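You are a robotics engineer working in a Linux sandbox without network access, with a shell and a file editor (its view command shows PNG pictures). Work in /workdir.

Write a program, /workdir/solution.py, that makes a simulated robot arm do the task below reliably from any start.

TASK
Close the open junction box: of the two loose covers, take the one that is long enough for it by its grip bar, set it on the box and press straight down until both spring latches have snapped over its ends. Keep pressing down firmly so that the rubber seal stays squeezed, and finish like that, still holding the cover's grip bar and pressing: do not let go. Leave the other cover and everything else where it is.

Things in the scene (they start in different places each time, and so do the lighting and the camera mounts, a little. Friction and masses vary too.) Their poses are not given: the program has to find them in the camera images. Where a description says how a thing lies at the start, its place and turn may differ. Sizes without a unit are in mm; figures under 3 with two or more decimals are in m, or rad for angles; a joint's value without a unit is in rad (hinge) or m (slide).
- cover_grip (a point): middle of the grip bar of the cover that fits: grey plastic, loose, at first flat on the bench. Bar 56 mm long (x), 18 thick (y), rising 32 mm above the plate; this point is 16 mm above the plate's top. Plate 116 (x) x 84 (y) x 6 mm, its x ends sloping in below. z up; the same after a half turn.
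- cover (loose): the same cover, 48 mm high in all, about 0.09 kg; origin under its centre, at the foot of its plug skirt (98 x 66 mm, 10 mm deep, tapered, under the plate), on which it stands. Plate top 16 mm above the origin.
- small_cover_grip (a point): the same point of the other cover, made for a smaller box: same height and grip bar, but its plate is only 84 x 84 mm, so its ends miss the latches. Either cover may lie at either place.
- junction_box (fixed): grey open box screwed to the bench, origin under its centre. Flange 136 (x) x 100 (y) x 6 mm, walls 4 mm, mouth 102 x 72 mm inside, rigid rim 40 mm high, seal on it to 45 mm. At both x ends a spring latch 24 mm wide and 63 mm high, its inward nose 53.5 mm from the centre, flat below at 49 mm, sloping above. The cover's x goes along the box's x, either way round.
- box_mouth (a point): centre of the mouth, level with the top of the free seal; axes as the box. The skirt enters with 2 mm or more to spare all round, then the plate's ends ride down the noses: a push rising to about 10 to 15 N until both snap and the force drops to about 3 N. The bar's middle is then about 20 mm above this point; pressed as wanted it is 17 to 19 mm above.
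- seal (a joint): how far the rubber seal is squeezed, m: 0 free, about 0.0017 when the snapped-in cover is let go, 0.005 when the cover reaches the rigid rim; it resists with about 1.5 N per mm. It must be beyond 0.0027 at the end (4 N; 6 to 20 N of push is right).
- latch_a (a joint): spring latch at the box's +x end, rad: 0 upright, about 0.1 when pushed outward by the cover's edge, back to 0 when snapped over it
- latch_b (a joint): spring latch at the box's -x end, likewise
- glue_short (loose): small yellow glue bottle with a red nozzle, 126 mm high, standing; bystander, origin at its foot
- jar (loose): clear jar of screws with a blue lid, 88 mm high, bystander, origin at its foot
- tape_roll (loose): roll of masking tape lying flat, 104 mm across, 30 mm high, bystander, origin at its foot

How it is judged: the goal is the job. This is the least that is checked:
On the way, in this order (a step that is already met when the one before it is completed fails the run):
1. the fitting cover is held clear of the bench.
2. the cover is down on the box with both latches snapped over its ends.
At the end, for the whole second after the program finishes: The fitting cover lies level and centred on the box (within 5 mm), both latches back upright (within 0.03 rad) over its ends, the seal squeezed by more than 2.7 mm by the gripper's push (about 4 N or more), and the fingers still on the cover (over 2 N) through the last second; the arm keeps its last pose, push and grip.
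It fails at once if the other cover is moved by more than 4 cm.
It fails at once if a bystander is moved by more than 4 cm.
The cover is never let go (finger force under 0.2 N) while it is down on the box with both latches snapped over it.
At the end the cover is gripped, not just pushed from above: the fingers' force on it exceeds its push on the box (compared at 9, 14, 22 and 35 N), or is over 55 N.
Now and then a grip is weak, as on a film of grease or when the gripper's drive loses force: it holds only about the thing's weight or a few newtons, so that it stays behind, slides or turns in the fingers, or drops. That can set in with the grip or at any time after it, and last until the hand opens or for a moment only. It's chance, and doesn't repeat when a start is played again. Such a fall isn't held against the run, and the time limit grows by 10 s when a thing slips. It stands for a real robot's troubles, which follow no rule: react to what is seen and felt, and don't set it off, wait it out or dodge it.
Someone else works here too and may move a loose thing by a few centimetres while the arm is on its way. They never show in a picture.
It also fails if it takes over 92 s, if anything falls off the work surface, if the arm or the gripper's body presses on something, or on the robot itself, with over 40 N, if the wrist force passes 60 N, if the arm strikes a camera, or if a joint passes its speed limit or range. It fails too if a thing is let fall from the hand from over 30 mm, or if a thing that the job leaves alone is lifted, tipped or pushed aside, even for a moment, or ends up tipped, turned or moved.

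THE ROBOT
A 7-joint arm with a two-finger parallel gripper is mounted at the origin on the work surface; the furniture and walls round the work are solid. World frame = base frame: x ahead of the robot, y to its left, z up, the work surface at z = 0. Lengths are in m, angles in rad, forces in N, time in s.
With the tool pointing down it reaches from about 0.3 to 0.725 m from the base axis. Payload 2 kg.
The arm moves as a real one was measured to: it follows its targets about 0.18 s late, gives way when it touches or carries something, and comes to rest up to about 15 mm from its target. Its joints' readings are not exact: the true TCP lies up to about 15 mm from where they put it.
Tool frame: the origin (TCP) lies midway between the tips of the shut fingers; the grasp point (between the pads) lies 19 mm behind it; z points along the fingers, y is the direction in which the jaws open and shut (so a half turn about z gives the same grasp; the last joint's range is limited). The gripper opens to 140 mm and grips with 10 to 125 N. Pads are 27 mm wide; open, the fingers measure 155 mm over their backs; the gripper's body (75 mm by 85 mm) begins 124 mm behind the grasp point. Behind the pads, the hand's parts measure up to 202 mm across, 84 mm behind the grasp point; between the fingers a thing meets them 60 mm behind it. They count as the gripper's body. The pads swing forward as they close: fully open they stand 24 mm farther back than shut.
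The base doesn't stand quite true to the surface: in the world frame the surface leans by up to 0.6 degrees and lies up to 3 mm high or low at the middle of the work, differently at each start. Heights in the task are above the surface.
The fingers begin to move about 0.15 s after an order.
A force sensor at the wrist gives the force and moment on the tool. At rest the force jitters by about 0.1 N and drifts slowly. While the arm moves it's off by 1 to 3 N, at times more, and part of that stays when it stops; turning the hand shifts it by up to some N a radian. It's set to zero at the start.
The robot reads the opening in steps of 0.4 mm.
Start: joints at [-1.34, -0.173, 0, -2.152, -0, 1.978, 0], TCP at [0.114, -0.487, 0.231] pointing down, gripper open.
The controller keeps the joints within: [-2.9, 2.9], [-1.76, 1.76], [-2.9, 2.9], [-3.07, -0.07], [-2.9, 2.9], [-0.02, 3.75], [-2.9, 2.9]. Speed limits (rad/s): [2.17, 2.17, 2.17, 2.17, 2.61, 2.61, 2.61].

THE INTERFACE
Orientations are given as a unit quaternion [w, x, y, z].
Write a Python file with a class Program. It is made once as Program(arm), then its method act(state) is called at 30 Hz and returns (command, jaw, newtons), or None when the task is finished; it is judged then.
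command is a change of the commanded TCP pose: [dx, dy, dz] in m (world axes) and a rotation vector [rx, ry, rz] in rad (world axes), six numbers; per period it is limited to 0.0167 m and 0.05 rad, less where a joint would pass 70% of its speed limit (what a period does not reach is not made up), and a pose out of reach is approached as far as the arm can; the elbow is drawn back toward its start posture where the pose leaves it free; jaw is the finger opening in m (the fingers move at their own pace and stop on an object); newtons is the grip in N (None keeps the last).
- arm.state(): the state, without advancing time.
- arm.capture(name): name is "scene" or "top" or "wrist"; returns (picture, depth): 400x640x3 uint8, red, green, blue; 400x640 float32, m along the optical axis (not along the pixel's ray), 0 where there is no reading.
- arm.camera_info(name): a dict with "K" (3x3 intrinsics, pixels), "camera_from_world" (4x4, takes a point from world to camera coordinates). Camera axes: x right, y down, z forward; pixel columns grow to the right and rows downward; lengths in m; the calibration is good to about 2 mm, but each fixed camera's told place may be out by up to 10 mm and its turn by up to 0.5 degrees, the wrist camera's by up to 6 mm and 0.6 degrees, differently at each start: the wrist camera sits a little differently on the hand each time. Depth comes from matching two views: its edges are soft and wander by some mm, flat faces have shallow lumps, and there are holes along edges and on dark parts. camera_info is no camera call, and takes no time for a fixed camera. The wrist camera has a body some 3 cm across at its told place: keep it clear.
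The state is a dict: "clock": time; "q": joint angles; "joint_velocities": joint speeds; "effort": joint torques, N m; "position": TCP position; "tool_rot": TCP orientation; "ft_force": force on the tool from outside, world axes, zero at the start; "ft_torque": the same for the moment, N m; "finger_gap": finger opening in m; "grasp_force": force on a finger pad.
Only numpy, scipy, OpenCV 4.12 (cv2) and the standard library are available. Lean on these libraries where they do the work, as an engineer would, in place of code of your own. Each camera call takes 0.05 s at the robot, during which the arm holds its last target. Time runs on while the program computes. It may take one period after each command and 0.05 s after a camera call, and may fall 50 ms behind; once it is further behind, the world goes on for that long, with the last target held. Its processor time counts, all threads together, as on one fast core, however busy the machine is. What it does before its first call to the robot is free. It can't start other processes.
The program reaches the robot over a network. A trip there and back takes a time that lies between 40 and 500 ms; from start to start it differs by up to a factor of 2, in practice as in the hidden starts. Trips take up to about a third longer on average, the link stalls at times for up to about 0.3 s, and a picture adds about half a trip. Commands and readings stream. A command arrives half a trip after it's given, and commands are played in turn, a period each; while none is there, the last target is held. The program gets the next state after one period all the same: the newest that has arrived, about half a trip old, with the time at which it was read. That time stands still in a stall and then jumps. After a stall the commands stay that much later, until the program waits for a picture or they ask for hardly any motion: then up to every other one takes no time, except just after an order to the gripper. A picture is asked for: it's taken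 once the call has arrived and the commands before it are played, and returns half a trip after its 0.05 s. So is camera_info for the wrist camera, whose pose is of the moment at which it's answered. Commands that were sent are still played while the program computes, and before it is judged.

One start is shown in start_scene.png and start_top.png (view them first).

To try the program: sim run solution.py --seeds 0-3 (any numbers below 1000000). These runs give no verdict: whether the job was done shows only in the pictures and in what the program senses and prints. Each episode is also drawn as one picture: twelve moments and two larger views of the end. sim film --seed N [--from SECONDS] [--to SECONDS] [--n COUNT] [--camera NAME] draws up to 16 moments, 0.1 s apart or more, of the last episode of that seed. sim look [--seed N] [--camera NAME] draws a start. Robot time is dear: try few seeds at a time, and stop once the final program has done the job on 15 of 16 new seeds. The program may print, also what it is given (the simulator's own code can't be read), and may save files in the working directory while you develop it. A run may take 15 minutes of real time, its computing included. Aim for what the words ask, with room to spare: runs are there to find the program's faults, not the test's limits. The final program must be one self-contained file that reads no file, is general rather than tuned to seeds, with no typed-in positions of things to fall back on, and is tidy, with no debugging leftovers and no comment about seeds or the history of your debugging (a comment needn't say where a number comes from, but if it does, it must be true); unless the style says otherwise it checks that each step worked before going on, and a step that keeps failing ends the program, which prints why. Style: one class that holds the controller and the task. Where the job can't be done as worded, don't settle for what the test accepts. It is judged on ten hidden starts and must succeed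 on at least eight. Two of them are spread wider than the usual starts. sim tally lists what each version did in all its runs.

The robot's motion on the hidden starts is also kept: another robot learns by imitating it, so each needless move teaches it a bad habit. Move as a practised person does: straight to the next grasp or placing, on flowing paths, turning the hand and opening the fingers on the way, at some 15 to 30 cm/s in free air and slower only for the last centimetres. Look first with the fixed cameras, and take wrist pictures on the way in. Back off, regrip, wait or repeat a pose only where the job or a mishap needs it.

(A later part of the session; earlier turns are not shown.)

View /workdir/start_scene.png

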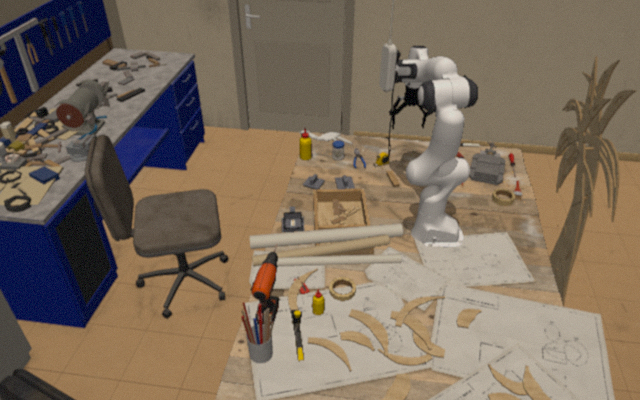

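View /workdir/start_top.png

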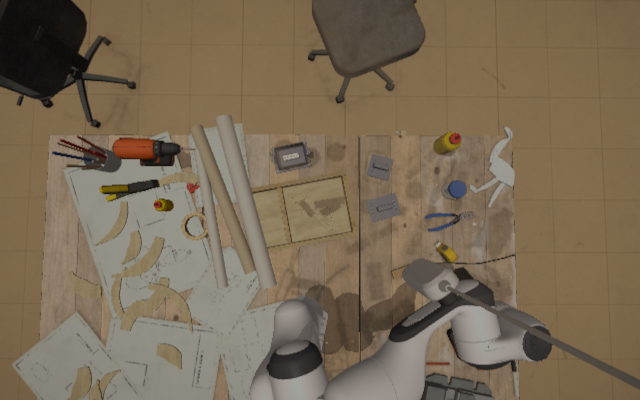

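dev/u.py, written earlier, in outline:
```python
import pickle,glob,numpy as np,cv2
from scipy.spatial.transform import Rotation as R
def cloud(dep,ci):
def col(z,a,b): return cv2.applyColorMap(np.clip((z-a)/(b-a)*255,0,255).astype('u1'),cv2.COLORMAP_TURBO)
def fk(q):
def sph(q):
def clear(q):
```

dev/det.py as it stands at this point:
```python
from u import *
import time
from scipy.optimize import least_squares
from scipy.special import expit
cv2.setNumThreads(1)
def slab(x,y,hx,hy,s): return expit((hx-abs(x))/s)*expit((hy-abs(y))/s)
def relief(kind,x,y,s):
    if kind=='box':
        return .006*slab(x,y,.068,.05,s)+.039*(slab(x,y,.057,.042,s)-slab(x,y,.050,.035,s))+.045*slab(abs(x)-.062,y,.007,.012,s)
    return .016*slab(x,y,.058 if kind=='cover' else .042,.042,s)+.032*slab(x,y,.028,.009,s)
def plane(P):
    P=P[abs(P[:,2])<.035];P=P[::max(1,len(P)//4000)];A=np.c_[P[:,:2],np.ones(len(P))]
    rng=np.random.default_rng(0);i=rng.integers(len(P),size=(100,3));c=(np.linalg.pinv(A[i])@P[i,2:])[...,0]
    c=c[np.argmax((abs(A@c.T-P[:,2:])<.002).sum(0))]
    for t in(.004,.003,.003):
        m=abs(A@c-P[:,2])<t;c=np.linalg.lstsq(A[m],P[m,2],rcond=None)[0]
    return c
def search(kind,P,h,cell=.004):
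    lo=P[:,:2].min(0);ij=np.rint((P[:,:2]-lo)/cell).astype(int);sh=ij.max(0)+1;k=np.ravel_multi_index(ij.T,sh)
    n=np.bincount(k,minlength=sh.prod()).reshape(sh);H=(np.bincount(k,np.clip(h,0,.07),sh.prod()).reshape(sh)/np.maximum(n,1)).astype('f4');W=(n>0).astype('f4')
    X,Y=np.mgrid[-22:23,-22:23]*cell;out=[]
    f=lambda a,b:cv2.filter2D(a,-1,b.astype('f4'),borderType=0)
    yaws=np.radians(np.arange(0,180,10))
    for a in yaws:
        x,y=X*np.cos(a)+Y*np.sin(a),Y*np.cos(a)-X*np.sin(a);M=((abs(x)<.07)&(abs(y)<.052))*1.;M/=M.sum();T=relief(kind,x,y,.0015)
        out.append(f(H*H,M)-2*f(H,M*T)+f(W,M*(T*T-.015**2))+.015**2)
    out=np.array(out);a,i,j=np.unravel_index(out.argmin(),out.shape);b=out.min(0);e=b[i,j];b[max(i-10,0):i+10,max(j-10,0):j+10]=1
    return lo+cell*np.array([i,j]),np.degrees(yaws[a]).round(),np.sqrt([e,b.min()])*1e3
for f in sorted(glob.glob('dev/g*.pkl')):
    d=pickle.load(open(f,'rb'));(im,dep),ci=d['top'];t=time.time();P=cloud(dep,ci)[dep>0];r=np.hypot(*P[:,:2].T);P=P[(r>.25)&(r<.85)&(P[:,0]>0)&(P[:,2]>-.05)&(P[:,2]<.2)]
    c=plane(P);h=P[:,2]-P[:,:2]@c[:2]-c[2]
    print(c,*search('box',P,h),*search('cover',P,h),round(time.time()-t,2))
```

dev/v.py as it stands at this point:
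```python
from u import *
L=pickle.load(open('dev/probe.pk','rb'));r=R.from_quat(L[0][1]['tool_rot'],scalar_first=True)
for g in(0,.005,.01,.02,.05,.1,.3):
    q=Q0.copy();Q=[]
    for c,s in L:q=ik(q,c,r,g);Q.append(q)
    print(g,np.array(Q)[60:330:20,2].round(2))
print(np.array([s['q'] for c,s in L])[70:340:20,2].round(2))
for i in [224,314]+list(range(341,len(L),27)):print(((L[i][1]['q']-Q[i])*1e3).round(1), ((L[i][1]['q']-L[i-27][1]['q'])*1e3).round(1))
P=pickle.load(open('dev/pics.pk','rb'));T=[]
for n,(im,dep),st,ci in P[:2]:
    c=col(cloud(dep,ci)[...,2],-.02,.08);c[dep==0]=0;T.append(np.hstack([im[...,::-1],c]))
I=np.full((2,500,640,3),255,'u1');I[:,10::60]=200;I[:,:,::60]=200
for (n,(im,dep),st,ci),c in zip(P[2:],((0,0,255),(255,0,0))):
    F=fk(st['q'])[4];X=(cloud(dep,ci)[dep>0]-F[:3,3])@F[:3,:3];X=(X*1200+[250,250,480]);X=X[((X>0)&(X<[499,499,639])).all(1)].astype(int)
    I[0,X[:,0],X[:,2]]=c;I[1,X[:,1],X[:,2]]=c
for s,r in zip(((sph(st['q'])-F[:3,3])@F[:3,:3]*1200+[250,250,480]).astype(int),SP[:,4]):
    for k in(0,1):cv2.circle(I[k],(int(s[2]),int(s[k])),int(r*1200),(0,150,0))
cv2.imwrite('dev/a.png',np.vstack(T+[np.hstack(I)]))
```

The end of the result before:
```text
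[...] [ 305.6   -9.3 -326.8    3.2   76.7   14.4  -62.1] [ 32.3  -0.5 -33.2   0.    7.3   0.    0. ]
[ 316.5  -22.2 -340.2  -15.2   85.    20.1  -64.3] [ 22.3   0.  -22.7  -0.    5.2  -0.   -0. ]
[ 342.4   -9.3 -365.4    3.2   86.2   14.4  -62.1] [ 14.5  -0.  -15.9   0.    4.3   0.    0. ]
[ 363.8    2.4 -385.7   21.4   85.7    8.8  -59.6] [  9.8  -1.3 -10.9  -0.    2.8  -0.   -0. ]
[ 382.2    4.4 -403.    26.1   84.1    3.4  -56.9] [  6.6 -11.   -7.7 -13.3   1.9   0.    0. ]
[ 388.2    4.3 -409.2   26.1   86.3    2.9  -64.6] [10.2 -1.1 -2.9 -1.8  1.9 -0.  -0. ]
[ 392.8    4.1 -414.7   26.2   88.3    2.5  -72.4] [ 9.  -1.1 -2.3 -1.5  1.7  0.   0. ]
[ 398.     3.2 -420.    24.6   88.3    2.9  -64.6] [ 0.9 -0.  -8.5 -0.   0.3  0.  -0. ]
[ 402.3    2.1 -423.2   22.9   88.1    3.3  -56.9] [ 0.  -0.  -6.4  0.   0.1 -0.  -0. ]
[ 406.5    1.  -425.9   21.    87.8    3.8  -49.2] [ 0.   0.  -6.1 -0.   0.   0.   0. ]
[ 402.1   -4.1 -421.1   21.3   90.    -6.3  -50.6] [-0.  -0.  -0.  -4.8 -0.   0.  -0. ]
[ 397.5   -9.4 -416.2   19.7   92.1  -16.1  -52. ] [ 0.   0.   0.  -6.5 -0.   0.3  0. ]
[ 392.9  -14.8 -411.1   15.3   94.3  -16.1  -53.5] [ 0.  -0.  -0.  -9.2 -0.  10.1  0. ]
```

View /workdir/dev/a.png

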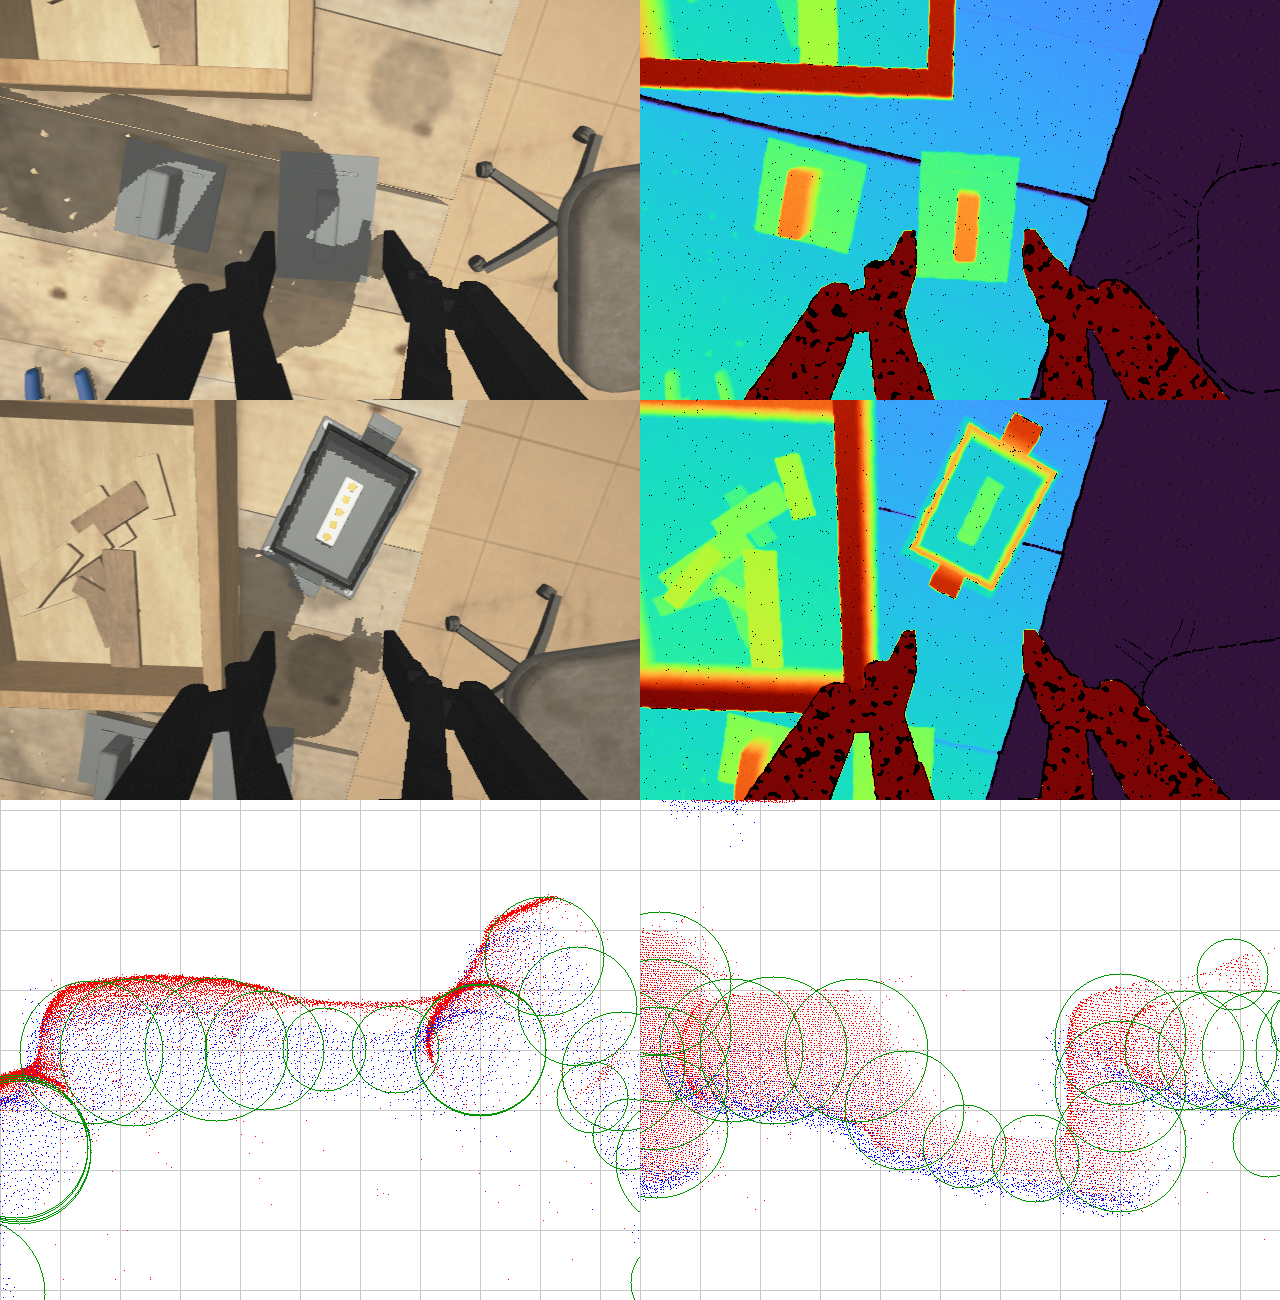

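```bash
cd /workdir; cat > dev/id.py <<'E'
from u import *
from scipy.optimize import least_squares
L=pickle.load(open('dev/probe.pk','rb'));r=R.from_quat(L[0][1]['tool_rot'],scalar_first=True)
def jac(q):
    F=fk(q);t=F[6,:3,3]+.3509*F[6,:3,2];return np.vstack([np.cross(F[:,:3,2],t-F[:,:3,3]).T,F[:,:3,2].T]),t,F
t=np.array([s['clock'] for c,s in L]);Q=np.array([s['q'] for c,s in L]);V=np.array([s['joint_velocities'] for c,s in L]);C=np.array([c for c,s in L])
def simq(g,w):
    q=Q[0].copy();o=[]
    for c in C:
        J,p,F=jac(q);Ji=np.linalg.pinv(J);q=q+Ji@np.r_[c-p,(r*R.from_matrix(F[6,:3,:3]).inv()).as_rotvec()]+g*(np.eye(7)-Ji@J)@(w*(Q0-q));o.append(q)
    return np.array(o)
print(Q[70:500:25,2].round(2))
for w in([0,1,1,1,1,1,0],[0,0,1,0,0,0,0],[0,1,1,1,1,1,1]):
  for g in(.02,.033,.05,.1):print(w,g,simq(g,np.array(w))[60:490:25,2].round(2))
Js=np.array([jac(q)[0] for q in Q])
for w,g in(([0,1,1,1,1,1,0],.02),([0,0,1,0,0,0,0],.033),([0,0,1,0,0,0,0],.05)):
  QD=simq(g,np.array(w))
  for dl in(.1,.15,.2):
    E=np.array([np.interp(t-dl,t,QD[:,j]) for j in range(7)]).T-Q
    def tau(kx): return np.einsum('nai,a,naj,nj->ni',Js,[kx]*3+[15]*3,Js,E)+E*[40,30,50,25,35,25,10]-np.einsum('nai,a,naj,nj->ni',Js,[37]*3+[2]*3,Js,V)-V*[4,6,5,5,3,2,1]
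    T=tau(400);o=[]
    for j in range(7):
        m=abs(V[:,j])>.01;A=np.c_[np.sign(V[m,j]),V[m,j],np.ones(m.sum())];c=np.linalg.lstsq(A,T[m,j],rcond=None)[0];o.append(np.r_[c,np.std(A@c-T[m,j])])
    print(w,g,dl);print(np.array(o).T.round(2))
E
python3 dev/id.py
```

```text
[-0.01  0.25  0.49  0.51  0.37  0.26  0.19  0.15  0.18  0.16  0.11  0.09  0.07  0.06  0.05  0.04  0.03  0.03]
[0, 1, 1, 1, 1, 1, 0] 0.02 [-0.01  0.29  0.57  0.63  0.46  0.33  0.24  0.19  0.22  0.17  0.13  0.1   0.07  0.05  0.04  0.03  0.02  0.02]
[0, 1, 1, 1, 1, 1, 0] 0.033 [0.   0.27 0.47 0.41 0.25 0.15 0.09 0.07 0.11 0.08 0.05 0.03 0.02 0.01 0.01 0.   0.   0.01]
[0, 1, 1, 1, 1, 1, 0] 0.05 [ 0.01  0.25  0.36  0.23  0.11  0.05  0.02  0.02  0.07  0.04  0.02  0.01  0.    0.    0.   -0.    0.    0.  ]
[0, 1, 1, 1, 1, 1, 0] 0.1 [ 0.01  0.2   0.17  0.04  0.01  0.   -0.    0.01  0.05  0.01  0.    0.   -0.   -0.   -0.   -0.    0.    0.  ]
[0, 0, 1, 0, 0, 0, 0] 0.02 [-0.01  0.31  0.71  0.99  0.74  0.57  0.45  0.37  0.37  0.3   0.23  0.18  0.14  0.11  0.08  0.07  0.05  0.04]
[0, 0, 1, 0, 0, 0, 0] 0.033 [-0.    0.3   0.67  0.78  0.5   0.33  0.22  0.16  0.18  0.13  0.08  0.06  0.04  0.02  0.02  0.01  0.01  0.01]
[0, 0, 1, 0, 0, 0, 0] 0.05 [-0.    0.3   0.63  0.57  0.29  0.15  0.08  0.06  0.1   0.06  0.03  0.02  0.01  0.    0.    0.    0.    0.  ]
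[0, 0, 1, 0, 0, 0, 0] 0.1 [ 0.01  0.28  0.48  0.22  0.06  0.02  0.    0.01  0.05  0.02  0.01  0.    0.    0.   -0.   -0.    0.    0.  ]
[0, 1, 1, 1, 1, 1, 1] 0.02 [-0.01  0.29  0.63  0.79  0.55  0.33  0.18  0.1   0.1   0.04 -0.02 -0.06 -0.1  -0.12 -0.14 -0.15 -0.16 -0.16]
[0, 1, 1, 1, 1, 1, 1] 0.033 [-0.01  0.28  0.56  0.61  0.34  0.12 -0.   -0.06 -0.04 -0.09 -0.13 -0.15 -0.17 -0.18 -0.19 -0.19 -0.18 -0.18]
[0, 1, 1, 1, 1, 1, 1] 0.05 [-0.01  0.26  0.5   0.47  0.18 -0.02 -0.11 -0.13 -0.1  -0.14 -0.17 -0.18 -0.19 -0.2  -0.2  -0.19 -0.19 -0.18]
[0, 1, 1, 1, 1, 1, 1] 0.1 [-0.01  0.23  0.4   0.3  -0.   -0.14 -0.17 -0.17 -0.14 -0.17 -0.19 -0.19 -0.2  -0.2  -0.2  -0.19 -0.18 -0.18]
[0, 1, 1, 1, 1, 1, 0] 0.02 0.1
[[  0.75   0.78   3.64   1.61   1.64   2.46   0.67]
 [ 11.13   2.46 -11.95  13.74  14.12   8.39   0.8 ]
 [ -1.01  -0.03   4.22   0.     1.65  -0.09  -0.02]
 [  2.94   0.82   1.76   1.2    1.95   1.66   0.2 ]]
[0, 1, 1, 1, 1, 1, 0] 0.02 0.15
[[  0.64   0.75   3.1    1.66   1.59   2.11   0.67]
 [  7.     1.22 -12.44   9.97   9.99   5.66   0.35]
 [ -0.94   0.02   3.83  -0.01   1.28  -0.14  -0.03]
 [  2.47   0.61   1.54   0.88   1.73   1.19   0.19]]
[0, 1, 1, 1, 1, 1, 0] 0.02 0.2
[[  0.54   0.71   2.54   1.71   1.55   1.77   0.67]
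 [  2.59  -0.04 -12.85   6.12   5.75   2.84  -0.09]
 [ -0.86   0.05   3.43   0.     0.92  -0.17  -0.04]
 [  2.1    0.44   1.42   0.61   1.56   0.77   0.18]]
[0, 0, 1, 0, 0, 0, 0] 0.033 0.1
[[  1.37   0.9    5.35   1.79   1.83   2.31   0.75]
 [  4.04   1.62 -16.05  12.11  15.03   7.92  -0.22]
 [ -0.75  -0.18   5.01  -0.07   2.08  -0.34  -0.02]
 [  4.26   1.02   2.46   1.49   2.46   1.63   0.36]]
[0, 0, 1, 0, 0, 0, 0] 0.033 0.15
[[  1.24   0.92   4.84   1.82   1.81   1.99   0.73]
 [  0.2    0.17 -17.34   8.69  10.17   5.08  -0.61]
 [ -0.7   -0.14   4.64  -0.04   1.74  -0.37  -0.03]
 [  3.85   0.95   2.58   1.17   2.41   1.19   0.37]]
[0, 0, 1, 0, 0, 0, 0] 0.033 0.2
[[  1.11   0.93   4.29   1.85   1.79   1.67   0.72]
 [ -3.95  -1.29 -18.55   5.21   5.2    2.16  -1.  ]
 [ -0.62  -0.11   4.26  -0.     1.39  -0.38  -0.05]
 [  3.52   0.92   2.76   0.89   2.37   0.8    0.38]]
[0, 0, 1, 0, 0, 0, 0] 0.05 0.1
[[ 2.78  0.35  2.59  1.6   1.57  2.69  0.59]
 [ 5.98  2.55 11.22 15.12 14.19  7.43  0.74]
 [ 0.62 -0.42  0.2   0.18  2.72 -0.05 -0.14]
 [ 3.29  0.81  1.74  1.16  1.76  1.72  0.24]]
[0, 0, 1, 0, 0, 0, 0] 0.05 0.15
[[ 2.66  0.33  2.14  1.69  1.56  2.31  0.59]
 [ 1.99  1.32 10.1  11.03 10.03  4.73  0.3 ]
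 [ 0.69 -0.36 -0.15  0.16  2.31 -0.13 -0.15]
 [ 2.78  0.61  1.82  0.85  1.53  1.26  0.23]]
[0, 0, 1, 0, 0, 0, 0] 0.05 0.2
[[ 2.55  0.3   1.66  1.78  1.56  1.93  0.58]
 [-2.3   0.07  9.06  6.89  5.7   1.95 -0.13]
 [ 0.77 -0.32 -0.52  0.16  1.9  -0.18 -0.16]
 [ 2.35  0.46  2.    0.61  1.36  0.85  0.22]]
```

```bash
cd /workdir; cat > solution.py <<'E'
"""Close the junction box: pick the long cover, snap it on and keep pressing.

Poses are 4x4 matrices. A cover's frame lies in the middle of its plate's top,
the box's frame on the bench under its centre; both have x along the long side.
"""
from collections import deque

import cv2
import numpy as np
from scipy.interpolate import BSpline
from scipy.optimize import least_squares
from scipy.spatial.transform import Rotation, Slerp
from scipy.special import expit

DT = 1 / 30
UP = np.array([0.0, 0.0, 1.0])

# The parts (m).
PLATE_HALF = np.array([0.058, 0.042])
BAR_HALF = np.array([0.028, 0.009])
BAR_HEIGHT = 0.032
PLATE_TOP = 0.016                       # above the foot of the skirt
WALL_HALF = np.array([0.053, 0.038])    # centre line of the box's walls
SEAL_TOP = 0.045
SEATED = 0.046                          # plate's top with the cover on the rigid rim
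LATCHED = 0.049                         # underside of the latches' noses

# The job (m, N, m/s).
JAW_OPEN = 0.075
TIP_GAP = 0.006                         # fingertips above the plate
HOVER = 0.07                            # height above the grasp for the wrist picture
GRIP = 80.0
WEAK_GRIP = 25.0
HOLD_PUSH = 13.0
MAX_PUSH = 28.0
SPEED = 0.28
ACCELERATION = 0.6
TRIES = 4

# The arm: modified Denavit-Hartenberg rows (a, d, sine of the twist).
LINKS = [(0, 0.333, 0), (0, 0, -1), (0, 0.316, 1), (0.0825, 0, 1),
         (-0.0825, 0.384, -1), (0, 0, 1), (0.088, 0.351, 1)]
ELBOW_PULL = 0.02 * np.array([0, 1, 1, 1, 1, 1, 0])     # toward the start posture, per period
STICTION = np.array([0.006, 0.007, 0.006, 0.018, 0.016, 0.012, 0.021])  # rad behind the target
ARM_LAG = 0.18
# Spheres (x, y, z, radius) round the forearm, in the frame of joint 5.
FOREARM = np.array([[0, 0, -0.32, 0.062], [0, 0, -0.27, 0.062], [0, 0, -0.22, 0.06],
                    [0, 0.05, -0.18, 0.05], [0, 0.08, -0.13, 0.038], [0, 0.09, -0.07, 0.038],
                    [0, 0.08, 0, 0.055], [0, 0.03, 0, 0.055], [0, -0.01, 0, 0.055]])


class Mishap(Exception):
    """A step did not work; the message says why."""


# ---------------------------------------------------------------- geometry

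def pose(position, rotation=np.eye(3)):
    result = np.eye(4)
    result[:3, :3], result[:3, 3] = rotation, position
    return result


def turn(rotvec):
    return Rotation.from_rotvec(rotvec).as_matrix()


def shifted(frame, offset):
    return pose(frame[:3, 3] + offset, frame[:3, :3])


def twist(start, end):
    """Translation and rotation vector, in world axes, from one pose to another."""
    rotation = Rotation.from_matrix(end[:3, :3] @ start[:3, :3].T)
    return np.r_[end[:3, 3] - start[:3, 3], rotation.as_rotvec()]


def twisted(frame, change):
    return pose(frame[:3, 3] + change[:3], turn(change[3:]) @ frame[:3, :3])


def slid(frame, x, y, yaw):
    """The frame moved within its own xy plane."""
    return frame @ pose([x, y, 0], turn(yaw * UP))


def local(frame, points):
    return (points - frame[:3, 3]) @ frame[:3, :3]


def facing(frame, hand):
    """Of a symmetric part's two frames, the one whose x is nearer to the hand's."""
    return frame if frame[:3, 0] @ hand[:3, 0] >= 0 else slid(frame, 0, 0, np.pi)


def kinematics(q):
    """The seven joint frames (the last is the TCP) and the TCP's Jacobian."""
    frames, frame = [], np.eye(4)
    for (a, d, sa), c, s in zip(LINKS, np.cos(q), np.sin(q)):
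        ca = 1 - abs(sa)
        frame = frame @ [[c, -s, 0, a], [s * ca, c * ca, -sa, -sa * d],
                         [s * sa, c * sa, ca, ca * d], [0, 0, 0, 1]]
        frames.append(frame)
    frames = np.array(frames)
    axes = frames[:, :3, 2]
    return frames, np.c_[np.cross(axes, frame[:3, 3] - frames[:, :3, 3]), axes].T


def joint_step(jacobian, change, off_posture):
    """Joint motion with which the robot answers one period's change of TCP pose."""
    pull = -ELBOW_PULL * off_posture
    return pull + np.linalg.pinv(jacobian) @ (change - jacobian @ pull)


def trajectory(start, via, goal, landing=None):
    """Poses, a period apart, on a smooth curve drawn toward the via points.

    With a landing speed the last centimetres are slowed down to it.
    """
    points = np.array([start[:3, 3], *via, goal[:3, 3]])
    degree = min(3, len(points) - 1)
    knots = np.r_[[0] * degree, np.linspace(0, 1, len(points) - degree + 1), [1] * degree]
    curve, u = BSpline(knots, points, degree), np.linspace(0, 1, 300)
    arc = np.r_[0, np.cumsum(np.linalg.norm(np.diff(curve(u), axis=0), axis=1))]
    arc += u * max(1e-4, 0.35 * np.linalg.norm(twist(start, goal)[3:]) - arc[-1])
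    left = arc[-1] - arc
    speed = np.minimum(SPEED, np.sqrt(2 * ACCELERATION * np.minimum(arc, 0.7 * left)))
    if landing:
        speed = np.minimum(speed, landing + 2.5 * np.maximum(left - 0.012, 0))
    time = np.r_[0, np.cumsum(2 * np.diff(arc) / (speed[1:] + speed[:-1]))]
    at = np.interp(np.arange(DT, time[-1] + DT, DT), time, u)
    share = np.minimum(np.interp(at, u, arc) / (0.8 * arc[-1]), 1)
    slerp = Slerp([0, 1], Rotation.from_matrix([start[:3, :3], goal[:3, :3]]))
    rotations = slerp(np.sin(share * np.pi / 2) ** 2).as_matrix()
    return [pose(p, r) for p, r in zip(curve(at), rotations)]


# ------------------------------------------------------------------ vision

def point_cloud(depth, intrinsics, camera):
    """World point of every pixel, NaN where there is no reading."""
    rows, columns = np.indices(depth.shape)
    pixels = np.stack([columns, rows, np.ones_like(rows)], -1)
    rays = pixels @ (camera[:3, :3] @ np.linalg.inv(intrinsics)).T
    return rays * np.where(depth > 0, depth, np.nan)[..., None] + camera[:3, 3]


def fit_plane(points, tolerance):
    """A frame, z upward, on the plane that holds most of the points."""
    points = points[::len(points) // 3000 + 1]
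    design, z = np.c_[points[:, :2], np.ones(len(points))], points[:, 2]
    triples = np.random.default_rng(0).integers(len(points), size=(60, 3))
    planes = (np.linalg.pinv(design[triples]) @ z[triples, None])[..., 0]
    plane = planes[np.argmax((abs(planes @ design.T - z) < tolerance).sum(1))]
    for _ in range(3):
        inliers = abs(design @ plane - z) < tolerance
        plane = np.linalg.lstsq(design[inliers], z[inliers], rcond=None)[0]
    rotation = Rotation.align_vectors([[-plane[0], -plane[1], 1]], [UP])[0]
    return pose(points[inliers].mean(0), rotation.as_matrix())


def find_bench(cloud, tolerance=0.0015):
    points = cloud[abs(cloud[..., 2]) < 0.03]
    if len(points) < 1000:
        raise Mishap("the bench is not in view")
    return fit_plane(points, tolerance)


def outside(points, half):
    """How far points lie outside a centred rectangle; negative inside."""
    return np.maximum(abs(points[..., 0]) - half[0], abs(points[..., 1]) - half[1])


def block(points, half):
    return expit(-outside(points, half) / 0.0015)


def cover_relief(points):
    return PLATE_TOP * block(points, PLATE_HALF) + BAR_HEIGHT * block(points, BAR_HALF)


def box_relief(points):
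    walls = block(points, WALL_HALF + 0.004) - block(points, WALL_HALF - 0.003)
    latches = block(abs(points) - [0.062, 0, 0], (0.007, 0.012))
    return 0.006 * block(points, (0.068, 0.05)) + 0.039 * walls + 0.045 * latches


def match_relief(points, bench, relief, cell=0.004):
    """Pose on the bench at which a height template fits best, and the RMS misfit."""
    points = local(bench, points)
    corner = points[:, :2].min(0)
    cells = np.rint((points[:, :2] - corner) / cell).astype(int)
    shape = cells.max(0) + 1
    index = np.ravel_multi_index(cells.T, shape)
    count = np.bincount(index, minlength=shape.prod()).reshape(shape)
    total = np.bincount(index, points[:, 2].clip(0, 0.07), shape.prod()).reshape(shape)
    height, unseen = total / np.maximum(count, 1), 0.015 ** 2
    grid = np.moveaxis(np.mgrid[-22:23, -22:23, :1][..., 0], 0, -1) * cell

    def correlate(image, kernel):
        return cv2.filter2D(np.float32(image), -1, np.float32(kernel),
                            borderType=cv2.BORDER_CONSTANT)

    yaws, costs = np.radians(np.arange(0, 180, 10)), []
    for yaw in yaws:
        turned = grid @ turn(yaw * UP)
        window, template = outside(turned, PLATE_HALF) < 0.012, relief(turned)
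        window = window / window.sum()
        costs.append(correlate(height ** 2, window) - 2 * correlate(height, window * template)
                     + correlate(count > 0, window * (template ** 2 - unseen)) + unseen)
    k, i, j = np.unravel_index(np.argmin(costs), (len(yaws), *shape))
    return slid(bench, *(corner + cell * np.array([i, j])), yaws[k]), np.sqrt(costs[k][i, j])


def find_pendant(cloud):
    """The power strip hanging over the bench as (axis xy, radius, lowest z), or None."""
    points = cloud[(cloud[..., 2] > 0.35) & (np.linalg.norm(cloud[..., :2], axis=-1) < 0.7)]
    cord = points[points[:, 2] > 0.85]      # higher than the arm in its start posture
    if len(cord) < 50:
        return None
    axis = np.median(cord[:, :2], axis=0)
    distance = np.linalg.norm(points[:, :2] - axis, axis=1)
    body = distance < 0.045
    return axis, np.percentile(distance[body], 97), np.percentile(points[body, 2], 0.5)


def fit_outline(frame, points, eye, inside, distance):
    """Slide a frame in its plane until an outline parts the inside pixels from the rest.

    The outline may swell evenly, which takes up the softness of depth edges.
    Returns the frame and the share of pixels near the outline that disagree.
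    """
    points, eye = local(frame, points), local(frame, eye)
    points = eye + (points - eye) * (eye[2] / (eye[2] - points[:, 2:]))

    def margin(x, p):
        return x[3] - distance((p - [x[0], x[1], 0]) @ turn(x[2] * UP))

    x = np.zeros(4)
    for softness in (0.003, 0.001):
        near = np.flatnonzero(abs(margin(x, points)) < 7 * softness)
        if len(near) < 200:
            return frame, 1.0
        near = near[::len(near) // 3000 + 1]
        p, wanted = points[near], inside[near]
        fit = least_squares(lambda v: expit(margin(v, p) / softness) - wanted, x,
                            x_scale=[0.01, 0.01, 0.2, 0.01], ftol=1e-4, max_nfev=15)
        x = fit.x
    return slid(frame, *x[:3]), np.mean(abs(fit.fun) > 0.5)


def flat_patches(cloud, least=1500):
    """The points of each smooth face that looks roughly upward."""
    smooth = cv2.GaussianBlur(np.float32(cloud), (3, 3), 0)
    normal = np.cross(cv2.Sobel(smooth, -1, 1, 0), cv2.Sobel(smooth, -1, 0, 1))
    flat = np.uint8(abs(normal[..., 2]) > 0.77 * np.linalg.norm(normal, axis=-1))
    flat = cv2.morphologyEx(flat, cv2.MORPH_OPEN, np.ones((3, 3), np.uint8))
    count, labels, stats, _ = cv2.connectedComponentsWithStats(flat, connectivity=4)
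    return [cloud[labels == k] for k in range(1, count) if stats[k, cv2.CC_STAT_AREA] > least]


def find_cover(cloud, eye):
    """Pose of the long cover in a wrist picture, lying or held; None if it is not seen."""
    for patch in flat_patches(cloud):
        if np.ptp(patch, axis=0).max() > 0.16:
            continue
        plane = fit_plane(patch, 0.001)
        patch = local(plane, patch)
        centre, size, angle = cv2.minAreaRect(np.float32(patch[abs(patch[:, 2]) < 0.002, :2]))
        if not (0.096 < max(size) < 0.126 and 0.064 < min(size) < 0.092):
            continue
        cover = slid(plane, *centre, np.radians(angle + 90 * (size[0] < size[1])))
        points = cloud[outside(local(cover, cloud), PLATE_HALF) < 0.08]
        own = local(cover, points)
        bar = (outside(own, BAR_HALF) < 0.008) & (abs(own[:, 2] - BAR_HEIGHT) < 0.008)
        if bar.sum() < 80:
            continue
        unhidden = own[:, 2] < 0.004
        cover, misfit = fit_outline(cover, points[unhidden], eye, own[unhidden, 2] > -0.005,
                                    lambda p: outside(p, PLATE_HALF))
        if misfit < 0.2:
            return cover
    return None


def find_box(cloud, eye, guess):
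    """Refine the box's pose from the ring that its walls make in a wrist picture."""
    bench = find_bench(cloud)
    points = cloud[outside(local(guess, cloud), PLATE_HALF) < 0.05]
    height = local(bench, points)[:, 2]
    points, height = points[height < 0.07], height[height < 0.07]
    if len(points) < 2000:
        raise Mishap("the box is not in the wrist camera's view")
    box = match_relief(points, bench, box_relief)[0]
    walls = abs(local(box, points)[:, 1]) > 0.016       # leaves out the latches
    level = pose(0.04 * UP)
    rim, misfit = fit_outline(box @ level, points[walls], eye, height[walls] > 0.032,
                              lambda p: abs(outside(p, WALL_HALF)) - 0.003)
    if misfit > 0.2:
        raise Mishap("the box's rim is not recognised")
    return rim @ np.linalg.inv(level)


class Program:
    """The task is a generator that yields one command per control period."""

    def __init__(self, arm):
        cv2.setNumThreads(1)
        self.arm = arm
        self.state = arm.state()
        self.home, self.posture = self.hand, self.state["q"].copy()
        self.target = self.home         # where the hand should be
        self.commanded = self.home      # what the robot is told, to get it there
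        self.expected = deque([self.home], maxlen=1)    # the target as the readings will show it
        self.trim = np.zeros(6)         # integrated pose error
        self.heading = np.zeros(7)      # the way each joint last moved, -1 to 1
        self.last_clock = self.state["clock"]
        self.forces = deque([np.zeros(3)], maxlen=4)
        self.tare = np.zeros(3)
        self.jaw = JAW_OPEN
        self.intrinsics = self.mount = None             # of the wrist camera
        self.scenery = self.pendant = self.box = self.cover = None
        self.held = None                # the cover's pose in the hand
        self.steps = self.run()

    def act(self, state):
        self.state = state
        self.forces.append(state["ft_force"])
        return next(self.steps, None)

    # ------------------------------------------------------------- sensing

    @property
    def hand(self):
        rotation = Rotation.from_quat(np.roll(self.state["tool_rot"], -1))
        return pose(self.state["position"], rotation.as_matrix())

    @property
    def force(self):
        return np.mean(self.forces, axis=0) - self.tare

    def zero_force(self):
        self.tare = np.mean(self.forces, axis=0)

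    def on_bar(self):
        return abs(self.state["finger_gap"] - 2 * BAR_HALF[1]) < 0.006

    def gripping(self):
        return self.on_bar() and self.state["grasp_force"] > WEAK_GRIP

    def survey(self):
        """Find the box, the long cover and the obstacles with the top camera."""
        info = self.arm.camera_info("top")
        for _ in range(TRIES):
            cloud = point_cloud(self.arm.capture("top")[1], info["K"],
                                np.linalg.inv(info["camera_from_world"]))
            reach = np.linalg.norm(cloud[..., :2], axis=-1)
            self.scenery = cloud[(reach > 0.25) & (reach < 0.85) & (cloud[..., 0] > 0)
                                 & (cloud[..., 2] > -0.05) & (cloud[..., 2] < 0.2)]
            bench = find_bench(self.scenery, 0.003)
            box, box_misfit = match_relief(self.scenery, bench, box_relief)
            cover, cover_misfit = match_relief(self.scenery, bench, cover_relief)
            if box_misfit < 0.013 and cover_misfit < 0.009:
                break
        else:
            raise Mishap("the top camera does not show both the box and the long cover")
        self.box, self.cover = box, cover @ pose(PLATE_TOP * UP)
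        self.pendant = find_pendant(cloud)

        asked = self.arm.state()["clock"]
        info = self.arm.camera_info("wrist")
        self.state = self.arm.state()
        trip = np.clip(self.state["clock"] - asked, 0.04, 0.5)
        self.expected = deque([self.target], maxlen=round(trip / DT) + 2)
        self.intrinsics = info["K"]
        self.mount = np.linalg.inv(info["camera_from_world"] @ self.hand)

    def look(self):
        """Take a wrist picture once the arm has caught up; returns (cloud, camera position)."""
        yield from self.hold(0.25)
        depth = self.arm.capture("wrist")[1]
        self.state = self.arm.state()
        self.expected.extend([self.target] * self.expected.maxlen)
        camera = self.hand @ self.mount
        depth = np.where(depth > 0, depth, cv2.medianBlur(depth, 5))
        return point_cloud(depth, self.intrinsics, camera), camera[:3, 3]

    # -------------------------------------------------------------- motion

    def command(self, target, trimmed=(1, 1, 1, 1, 1, 1)):
        """One period's command: the target, plus what makes up for stiction and sag."""
        latest = self.expected[-1]
        self.expected.append(twisted(latest, twist(latest, target) * DT / ARM_LAG))
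        error = twist(self.hand, self.expected[0])
        velocity = twist(self.expected[0], self.expected[1]) / DT
        for part, slow in ((slice(0, 3), 0.03), (slice(3, 6), 0.06)):
            v = velocity[part]      # along a fast motion the error is mostly one of timing
            error[part] -= v * (v @ error[part]) / (v @ v + slow ** 2)
        gain = 0.7 / (ARM_LAG + self.expected.maxlen * DT)
        gain /= 1 + (np.linalg.norm(velocity[:3]) / 0.08) ** 2
        fresh = self.state["clock"] > self.last_clock
        limit = np.repeat([0.02, 0.05], 3)
        trim = np.clip(self.trim + fresh * gain * DT * error * trimmed, -limit, limit)

        jacobian = kinematics(self.state["q"])[1]
        motion = joint_step(jacobian, twist(self.target, target) + trim - self.trim,
                            self.state["q"] - self.posture)
        self.heading = np.clip(self.heading + np.clip(3 * motion / STICTION, -0.3, 0.3), -1, 1)
        wanted = twisted(target, trim + jacobian @ (STICTION * self.heading))
        change = twist(self.commanded, wanted)
        change /= max(1, np.linalg.norm(change[:3]) / 0.015, np.linalg.norm(change[3:]) / 0.045)
        self.commanded = twisted(self.commanded, change)
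        self.target, self.trim, self.last_clock = target, trim, self.state["clock"]
        return change, self.jaw, GRIP

    def follow(self, targets, until=None):
        """Play a list of targets; True if the condition cut it short."""
        for target in targets:
            if until and until():
                return True
            yield self.command(target)
        return False

    def hold(self, seconds, until=None):
        return self.follow([self.target] * round(seconds / DT), until)

    def move(self, goal, via=(), landing=None, until=None):
        return self.follow(trajectory(self.target, via, goal, landing), until)

    def descend(self, goal, landing, until):
        """Curve in over the goal and come straight down on it."""
        drop = max(self.target[2, 3] - goal[2, 3], 0.02)
        via = [goal[:3, 3] + share * drop * UP for share in (1.0, 0.75, 0.4)]
        return self.move(goal, via, landing, until)

    # ------------------------------------------------------------ planning

    def clearance(self, hand):
        """Room between the forearm and the hanging power strip at a hand pose."""
        if self.pendant is None:
            return np.inf
        q = np.r_[np.arctan2(hand[1, 3], hand[0, 3]), self.posture[1:]]
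        for _ in range(8):
            frames, jacobian = kinematics(q)
            q += np.linalg.pinv(jacobian * [1, 1, 0, 1, 1, 1, 1]) @ twist(frames[6], hand)
        centres = FOREARM[:, :3] @ frames[4, :3, :3].T + frames[4, :3, 3]
        axis, radius, bottom = self.pendant
        beside = np.linalg.norm(centres[:, :2] - axis, axis=1) - radius
        return np.min(np.hypot(beside.clip(0), (bottom - centres[:, 2]).clip(0)) - FOREARM[:, 3])

    def grasp_pose(self):
        """Hand pose on the bar, leaning along it no more than the forearm needs for room."""
        cover, options = facing(self.cover, self.home), []
        for lean in np.radians(np.arange(0, 25, 4)):
            grasp = cover @ pose([0.012 * np.sin(lean), 0, TIP_GAP + 0.0135 * np.sin(lean)],
                                 turn([0, -lean, 0]) @ turn([np.pi, 0, 0]))
            room = min(self.clearance(grasp), self.clearance(shifted(grasp, HOVER * UP)))
            if room > 0.025:
                return grasp
            options.append((room, grasp))
        return max(options, key=lambda option: option[0])[1]

    def detour(self, goal):
        """Via points that fold the arm in between its base and the hanging power strip."""
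        start, end = self.target[:3, 3], goal[:3, 3]
        if self.pendant is None:
            return [np.r_[end[:2], start[2]]]
        axis, radius, _ = self.pendant
        outward = axis / np.linalg.norm(axis)
        across = np.array([-outward[1], outward[0]])
        across *= -np.sign(across @ start[:2])
        berth = radius + 0.125
        corners = [(0, -1.55, 0), (-0.95, -0.85, 0), (-1.05, 0.5, 0), (-0.05, 1.2, 0.2)]
        if across @ end[:2] < berth:
            corners.append((0.85, 0.95, 0.65))
        return [np.r_[axis + berth * (u * outward + v * across),
                      start[2] + sunk * (end[2] - start[2])] for u, v, sunk in corners]

    def carry_height(self, start, end):
        """TCP height at which the held cover clears whatever lies along a line."""
        line = end[:2] - start[:2]
        offsets = self.scenery[:, :2] - start[:2]
        share = np.clip(offsets @ line / (line @ line + 1e-9), 0, 1)
        below = np.linalg.norm(offsets - share[:, None] * line, axis=1) < 0.08
        return max(np.percentile(self.scenery[below, 2], 99.5) + 0.05, self.box[2, 3] + 0.125)

    def placing_pose(self, height):
        """Hand pose that centres the held cover on the box with its top at a height."""
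        return facing(self.box, self.home) @ pose(height * UP) @ np.linalg.inv(self.held)

    def viewing_pose(self):
        """Hand pose on the way to the box from which the camera sees it past the cover."""
        rotation, mouth = self.placing_pose(0)[:3, :3], self.box[:3, 3] + SEAL_TOP * UP
        eye = rotation @ self.mount[:3, 3]
        sight = rotation @ self.mount[:3, :3] @ [0, -0.31, 1]
        height = self.carry_height(self.target[:3, 3], mouth)
        return pose(mouth - eye + sight * (height + eye[2] - mouth[2]) / sight[2], rotation)

    # ---------------------------------------------------------------- task

    def run(self):
        self.survey()
        hover = shifted(self.grasp_pose(), HOVER * UP)
        yield from self.move(hover, self.detour(hover))
        self.cover = find_cover(*(yield from self.look()))
        self.zero_force()
        yield from self.descend(self.grasp_pose(), 0.04, lambda: self.force[2] > 8)
        self.jaw = 0.0
        yield from self.hold(2.0, self.gripping)
        self.held = np.linalg.inv(self.hand) @ facing(self.cover, self.hand)
        view = self.viewing_pose()
        start = self.target[:3, 3]
        above = np.r_[start[:2], view[2, 3]]
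        yield from self.move(view, [0.3 * start + 0.7 * above, 0.85 * above + 0.15 * view[:3, 3] + 0.01 * UP])
        cloud, eye = yield from self.look()
        self.held = np.linalg.inv(self.hand) @ facing(find_cover(cloud, eye), self.hand)
        self.box = find_box(cloud, eye, self.box)
        self.zero_force()
        yield from self.descend(self.placing_pose(0.056), 0.02, lambda: self.force[2] > 4)
        for i in range(120):
            rate = np.clip(0.002 * (18 - self.force[2]), -0.025, 0.025)
            yield self.command(shifted(self.target, -rate * DT * UP), (0, 0, 0, 1, 1, 1))
        self.arm.capture("wrist")
E
cat > dev/path.py <<'E'
import sys;sys.path.insert(0,'.')
from u import *
import u,solution as S,time
class Arm:
    def __init__(s,d):s.d=d
    def state(s):return s.d['st']
    def capture(s,n):return s.d[n][0]
    def camera_info(s,n):return s.d[n][1]
for f in sorted(glob.glob('dev/g*.pkl'))[::-1]:
    p=S.Program(Arm(pickle.load(open(f,'rb'))));t=time.time();p.survey();print(p.pendant,p.cover[:3,3],round(time.time()-t,2))
cab=np.array([[.215,-.295,.7],[.21,-.298,.5],[.2,-.33,.28],[.197,-.39,.14],[.19,-.5,.05]]);cab=np.vstack([np.linspace(a,b,20) for a,b in zip(cab,cab[1:])])
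for x,y in[(.6,-.25),(.6,-.36),(.48,-.37),(.45,-.42),(.42,-.3),(.36,-.25),(.356,-.34),(.39,-.38),(.33,-.38),(.31,-.3),(.33,-.42)]:
  for yaw in(-130,-90,-50):
    p.target=p.home;p.cover=S.pose([x,y,.016],S.turn([0,0,np.radians(yaw)]));g=p.grasp_pose();h=S.shifted(g,[0,0,S.HOVER]);T1=S.trajectory(p.home,p.detour(h),h);T2=S.trajectory(h,[],g,.04)
    p.target=g;p.held=np.linalg.inv(g)@p.cover;v=p.viewing_pose();st=g[:3,3];ab=np.r_[st[:2],v[2,3]];T3=S.trajectory(g,[.3*st+.7*ab,.85*ab+.15*v[:3,3]+[0,0,.01]],v)
    q=p.posture.copy();o=[];vm=0;cc=1;qs=[]
    for T in(T1[:25],T1[25:],T2,T3):
        c=[]
        for t in T:
            F,J=S.kinematics(q);dq=S.joint_step(J,S.twist(F[6],t),q-p.posture);q=q+dq;vm=max(vm,abs(dq).max()*30);c.append(clear(q));qs.append(q)
            cc=min(cc,(np.linalg.norm(sph(q)[:,None]-cab,axis=2).min(1)-SP[:,4]).min())
        o.append('%.3f/%d'%min(c))
    print(x,y,yaw,'lean',round(np.degrees(np.arccos(-g[2,2]))),o,'cable %.3f v %.2f T %.1f'%(cc,vm,len(T1)/30),np.min(qs,0)[[1,3]],v[:3,3])
P=pickle.load(open('dev/pics.pk','rb'))
for n,(im,dep),st,ci in P[:2]:
    M=np.linalg.inv(ci['camera_from_world']);t=time.time();dep=np.where(dep>0,dep,cv2.medianBlur(dep,5));c=S.point_cloud(dep,ci['K'],M);print(S.find_cover(c,M[:3,3]),time.time()-t)
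t=time.time();print(S.find_box(c,M[:3,3],p.box),time.time()-t)
E
OMP_NUM_THREADS=1 python3 dev/path.py
```

```text
(array([ 0.2499, -0.2741]), np.float64(0.03832234505959359), np.float64(0.5245193463835103)) [ 0.5638 -0.2456  0.0146] 0.41
(array([ 0.2318, -0.264 ]), np.float64(0.038640149827278945), np.float64(0.5377983009016436)) [ 0.356 -0.341  0.016] 0.52
(array([ 0.2418, -0.2744]), np.float64(0.03863909950728515), np.float64(0.5357498348961064)) [ 0.364  -0.3121  0.0109] 0.37
(array([ 0.249, -0.268]), np.float64(0.03682792498102549), np.float64(0.5594180076447106)) [ 0.42   -0.3082  0.0296] 0.38
(array([ 0.246 , -0.2606]), np.float64(0.038020202538677085), np.float64(0.5319164514971295)) [ 0.5961 -0.3112  0.0069] 0.39
(array([ 0.2422, -0.2618]), np.float64(0.038036481098822635), np.float64(0.5338441463737974)) [ 0.5082 -0.3015  0.0077] 0.37
(array([ 0.2459, -0.2699]), np.float64(0.03871068456092927), np.float64(0.5580676470757114)) [ 0.392  -0.3569  0.024 ] 0.53
(array([ 0.234 , -0.2774]), np.float64(0.03705915844282134), np.float64(0.5424196167068918)) [ 0.5919 -0.3204  0.0192] 0.35
(array([ 0.2352, -0.2723]), np.float64(0.03866125204326309), np.float64(0.5356224408773258)) [ 0.572 -0.318  0.023] 0.36
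(array([ 0.245 , -0.2747]), np.float64(0.038181165601904425), np.float64(0.5489117488336858)) [ 0.472  -0.3636  0.0191] 0.37
(array([ 0.2577, -0.2572]), np.float64(0.037812704731052894), np.float64(0.5548387092626031)) [ 0.3761 -0.3409  0.0201] 0.38
(array([ 0.2483, -0.2713]), np.float64(0.037179361661590374), np.float64(0.5523466454156517)) [ 0.576  -0.2514  0.0219] 0.38
0.6 -0.25 -130 lean 0 ['0.005/10', '-0.011/5', '-0.006/5', '0.012/6'] cable 0.014 v 1.74 T 3.7 [-1.2418 -2.8219] [ 0.5904 -0.0632  0.1351]
0.6 -0.25 -90 lean 0 ['0.005/10', '0.007/5', '0.010/5', '0.023/6'] cable 0.014 v 1.20 T 3.7 [-1.2216 -2.8252] [ 0.5904 -0.0632  0.1351]
0.6 -0.25 -50 lean 0 ['0.005/10', '0.022/5', '0.024/5', '0.029/4'] cable 0.014 v 1.75 T 3.7 [-1.2065 -2.8278] [ 0.5904 -0.0632  0.1351]
0.6 -0.36 -130 lean 8 ['0.005/10', '-0.049/5', '-0.038/6', '-0.009/4'] cable 0.014 v 3.07 T 3.9 [-1.2983 -2.8442] [ 0.5923 -0.0521  0.1351]
0.6 -0.36 -90 lean 12 ['0.005/10', '-0.032/5', '-0.026/5', '-0.003/6'] cable 0.014 v 1.81 T 3.9 [-1.3674 -2.8826] [ 0.5932 -0.0472  0.1351]
0.6 -0.36 -50 lean 12 ['0.005/10', '-0.016/5', '-0.016/5', '-0.008/5'] cable 0.014 v 1.76 T 3.9 [-1.3818 -2.902 ] [ 0.5932 -0.0472  0.1351]
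0.48 -0.37 -130 lean 24 ['0.005/10', '0.038/11', '0.178/7', '0.201/7'] cable 0.014 v 1.48 T 3.7 [-1.4271 -2.8928] [ 0.5954 -0.0345  0.1351]
0.48 -0.37 -90 lean 24 ['0.005/10', '0.044/11', '0.120/7', '0.147/7'] cable 0.014 v 2.02 T 3.7 [-1.5643 -2.9483] [ 0.5954 -0.0345  0.1351]
0.48 -0.37 -50 lean 20 ['0.005/10', '0.006/7', '-0.029/7', '-0.028/7'] cable 0.014 v 1.86 T 3.7 [-1.57   -2.9694] [ 0.5947 -0.0384  0.1351]
0.45 -0.42 -130 lean 24 ['0.005/10', '0.038/11', '0.144/7', '0.168/7'] cable 0.014 v 1.41 T 3.9 [-1.42 -2.89] [ 0.5954 -0.0345  0.1351]
0.45 -0.42 -90 lean 24 ['0.005/10', '0.043/11', '0.080/7', '0.107/7'] cable 0.014 v 2.33 T 3.9 [-1.5442 -2.9412] [ 0.5954 -0.0345  0.1351]
0.45 -0.42 -50 lean 24 ['0.005/10', '-0.003/7', '-0.036/7', '-0.036/7'] cable 0.008 v 1.78 T 3.9 [-1.6217 -2.9877] [ 0.5954 -0.0345  0.1351]
0.42 -0.3 -130 lean 16 ['0.005/10', '0.036/11', '0.117/13', '0.140/13'] cable 0.014 v 1.85 T 3.5 [-1.385  -2.8726] [ 0.594  -0.0426  0.1351]
0.42 -0.3 -90 lean 12 ['0.005/10', '0.038/11', '0.016/7', '0.017/7'] cable 0.014 v 1.18 T 3.5 [-1.4195 -2.8965] [ 0.5932 -0.0472  0.1351]
0.42 -0.3 -50 lean 8 ['0.005/10', '0.039/11', '0.019/7', '0.020/7'] cable 0.014 v 2.02 T 3.5 [-1.3648 -2.8913] [ 0.5923 -0.0521  0.1351]
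0.36 -0.25 -130 lean 0 ['0.005/10', '0.030/11', '0.046/14', '0.052/13'] cable 0.014 v 1.18 T 3.5 [-1.2642 -2.824 ] [ 0.5904 -0.0632  0.1351]
0.36 -0.25 -90 lean 0 ['0.005/10', '0.031/11', '0.045/13', '0.051/13'] cable 0.014 v 1.09 T 3.5 [-1.2389 -2.8276] [ 0.5904 -0.0632  0.1351]
0.36 -0.25 -50 lean 0 ['0.005/10', '0.032/11', '0.044/13', '0.050/13'] cable 0.014 v 1.87 T 3.5 [-1.2206 -2.8307] [ 0.5904 -0.0632  0.1351]
0.356 -0.34 -130 lean 24 ['0.005/10', '0.038/11', '0.100/13', '0.121/13'] cable 0.014 v 1.34 T 3.7 [-1.4301 -2.894 ] [ 0.5954 -0.0345  0.1351]
0.356 -0.34 -90 lean 12 ['0.005/10', '0.038/11', '0.022/7', '0.022/7'] cable 0.014 v 1.16 T 3.7 [-1.4058 -2.8915] [ 0.5932 -0.0472  0.1351]
0.356 -0.34 -50 lean 8 ['0.005/10', '0.019/14', '0.020/14', '0.022/7'] cable 0.014 v 1.85 T 3.7 [-1.3544 -2.8864] [ 0.5923 -0.0521  0.1351]
0.39 -0.38 -130 lean 24 ['0.005/10', '0.038/11', '0.119/13', '0.138/13'] cable 0.014 v 1.33 T 3.7 [-1.4262 -2.8924] [ 0.5954 -0.0345  0.1351]
0.39 -0.38 -90 lean 24 ['0.005/10', '0.044/11', '0.051/7', '0.074/7'] cable 0.014 v 2.44 T 3.7 [-1.5625 -2.9476] [ 0.5954 -0.0345  0.1351]
0.39 -0.38 -50 lean 24 ['0.005/10', '0.027/14', '0.009/7', '0.009/7'] cable -0.011 v 2.01 T 3.7 [-1.6496 -2.9983] [ 0.5954 -0.0345  0.1351]
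0.33 -0.38 -130 lean 24 ['0.005/10', '0.038/11', '0.076/13', '0.097/13'] cable 0.014 v 1.31 T 3.8 [-1.4227 -2.8911] [ 0.5954 -0.0345  0.1351]
0.33 -0.38 -90 lean 20 ['0.005/10', '0.037/14', '0.020/7', '0.021/7'] cable 0.010 v 1.27 T 3.8 [-1.5001 -2.9256] [ 0.5947 -0.0384  0.1351]
0.33 -0.38 -50 lean 12 ['0.005/10', '0.004/14', '0.010/14', '0.013/14'] cable -0.007 v 1.83 T 3.8 [-1.413  -2.9092] [ 0.5932 -0.0472  0.1351]
0.31 -0.3 -130 lean 0 ['0.005/10', '0.011/14', '0.011/14', '0.023/14'] cable 0.008 v 1.16 T 3.7 [-1.2615 -2.8244] [ 0.5904 -0.0632  0.1351]
0.31 -0.3 -90 lean 0 ['0.005/10', '0.011/14', '0.011/14', '0.023/13'] cable 0.014 v 1.09 T 3.7 [-1.2384 -2.8278] [ 0.5904 -0.0632  0.1351]
0.31 -0.3 -50 lean 0 ['0.005/10', '0.011/14', '0.011/14', '0.022/13'] cable 0.014 v 1.68 T 3.7 [-1.2215 -2.8306] [ 0.5904 -0.0632  0.1351]
0.33 -0.42 -130 lean 24 ['0.005/10', '0.037/11', '0.076/13', '0.094/13'] cable 0.014 v 1.29 T 3.9 [-1.4171 -2.8888] [ 0.5954 -0.0345  0.1351]
0.33 -0.42 -90 lean 24 ['0.005/10', '0.043/11', '0.001/7', '0.002/7'] cable -0.010 v 1.58 T 3.9 [-1.5367 -2.9384] [ 0.5954 -0.0345  0.1351]
0.33 -0.42 -50 lean 20 ['0.005/10', '0.002/14', '0.020/7', '0.014/14'] cable -0.008 v 1.90 T 3.9 [-1.5387 -2.9568] [ 0.5947 -0.0384  0.1351]
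[[-0.1667 -0.986   0.0078  0.5719]
 [ 0.9857 -0.1665  0.0269 -0.2626]
 [-0.0252  0.0121  0.9996  0.0211]
 [ 0.      0.      0.      1.    ]] 0.05948925018310547
None 0.04443931579589844
[[ 0.2302 -0.9731 -0.0001  0.5996]
 [ 0.9728  0.2301  0.0259  0.0212]
 [-0.0251 -0.006   0.9997  0.0034]
 [ 0.      0.      0.      1.    ]] 0.059746742248535156
```

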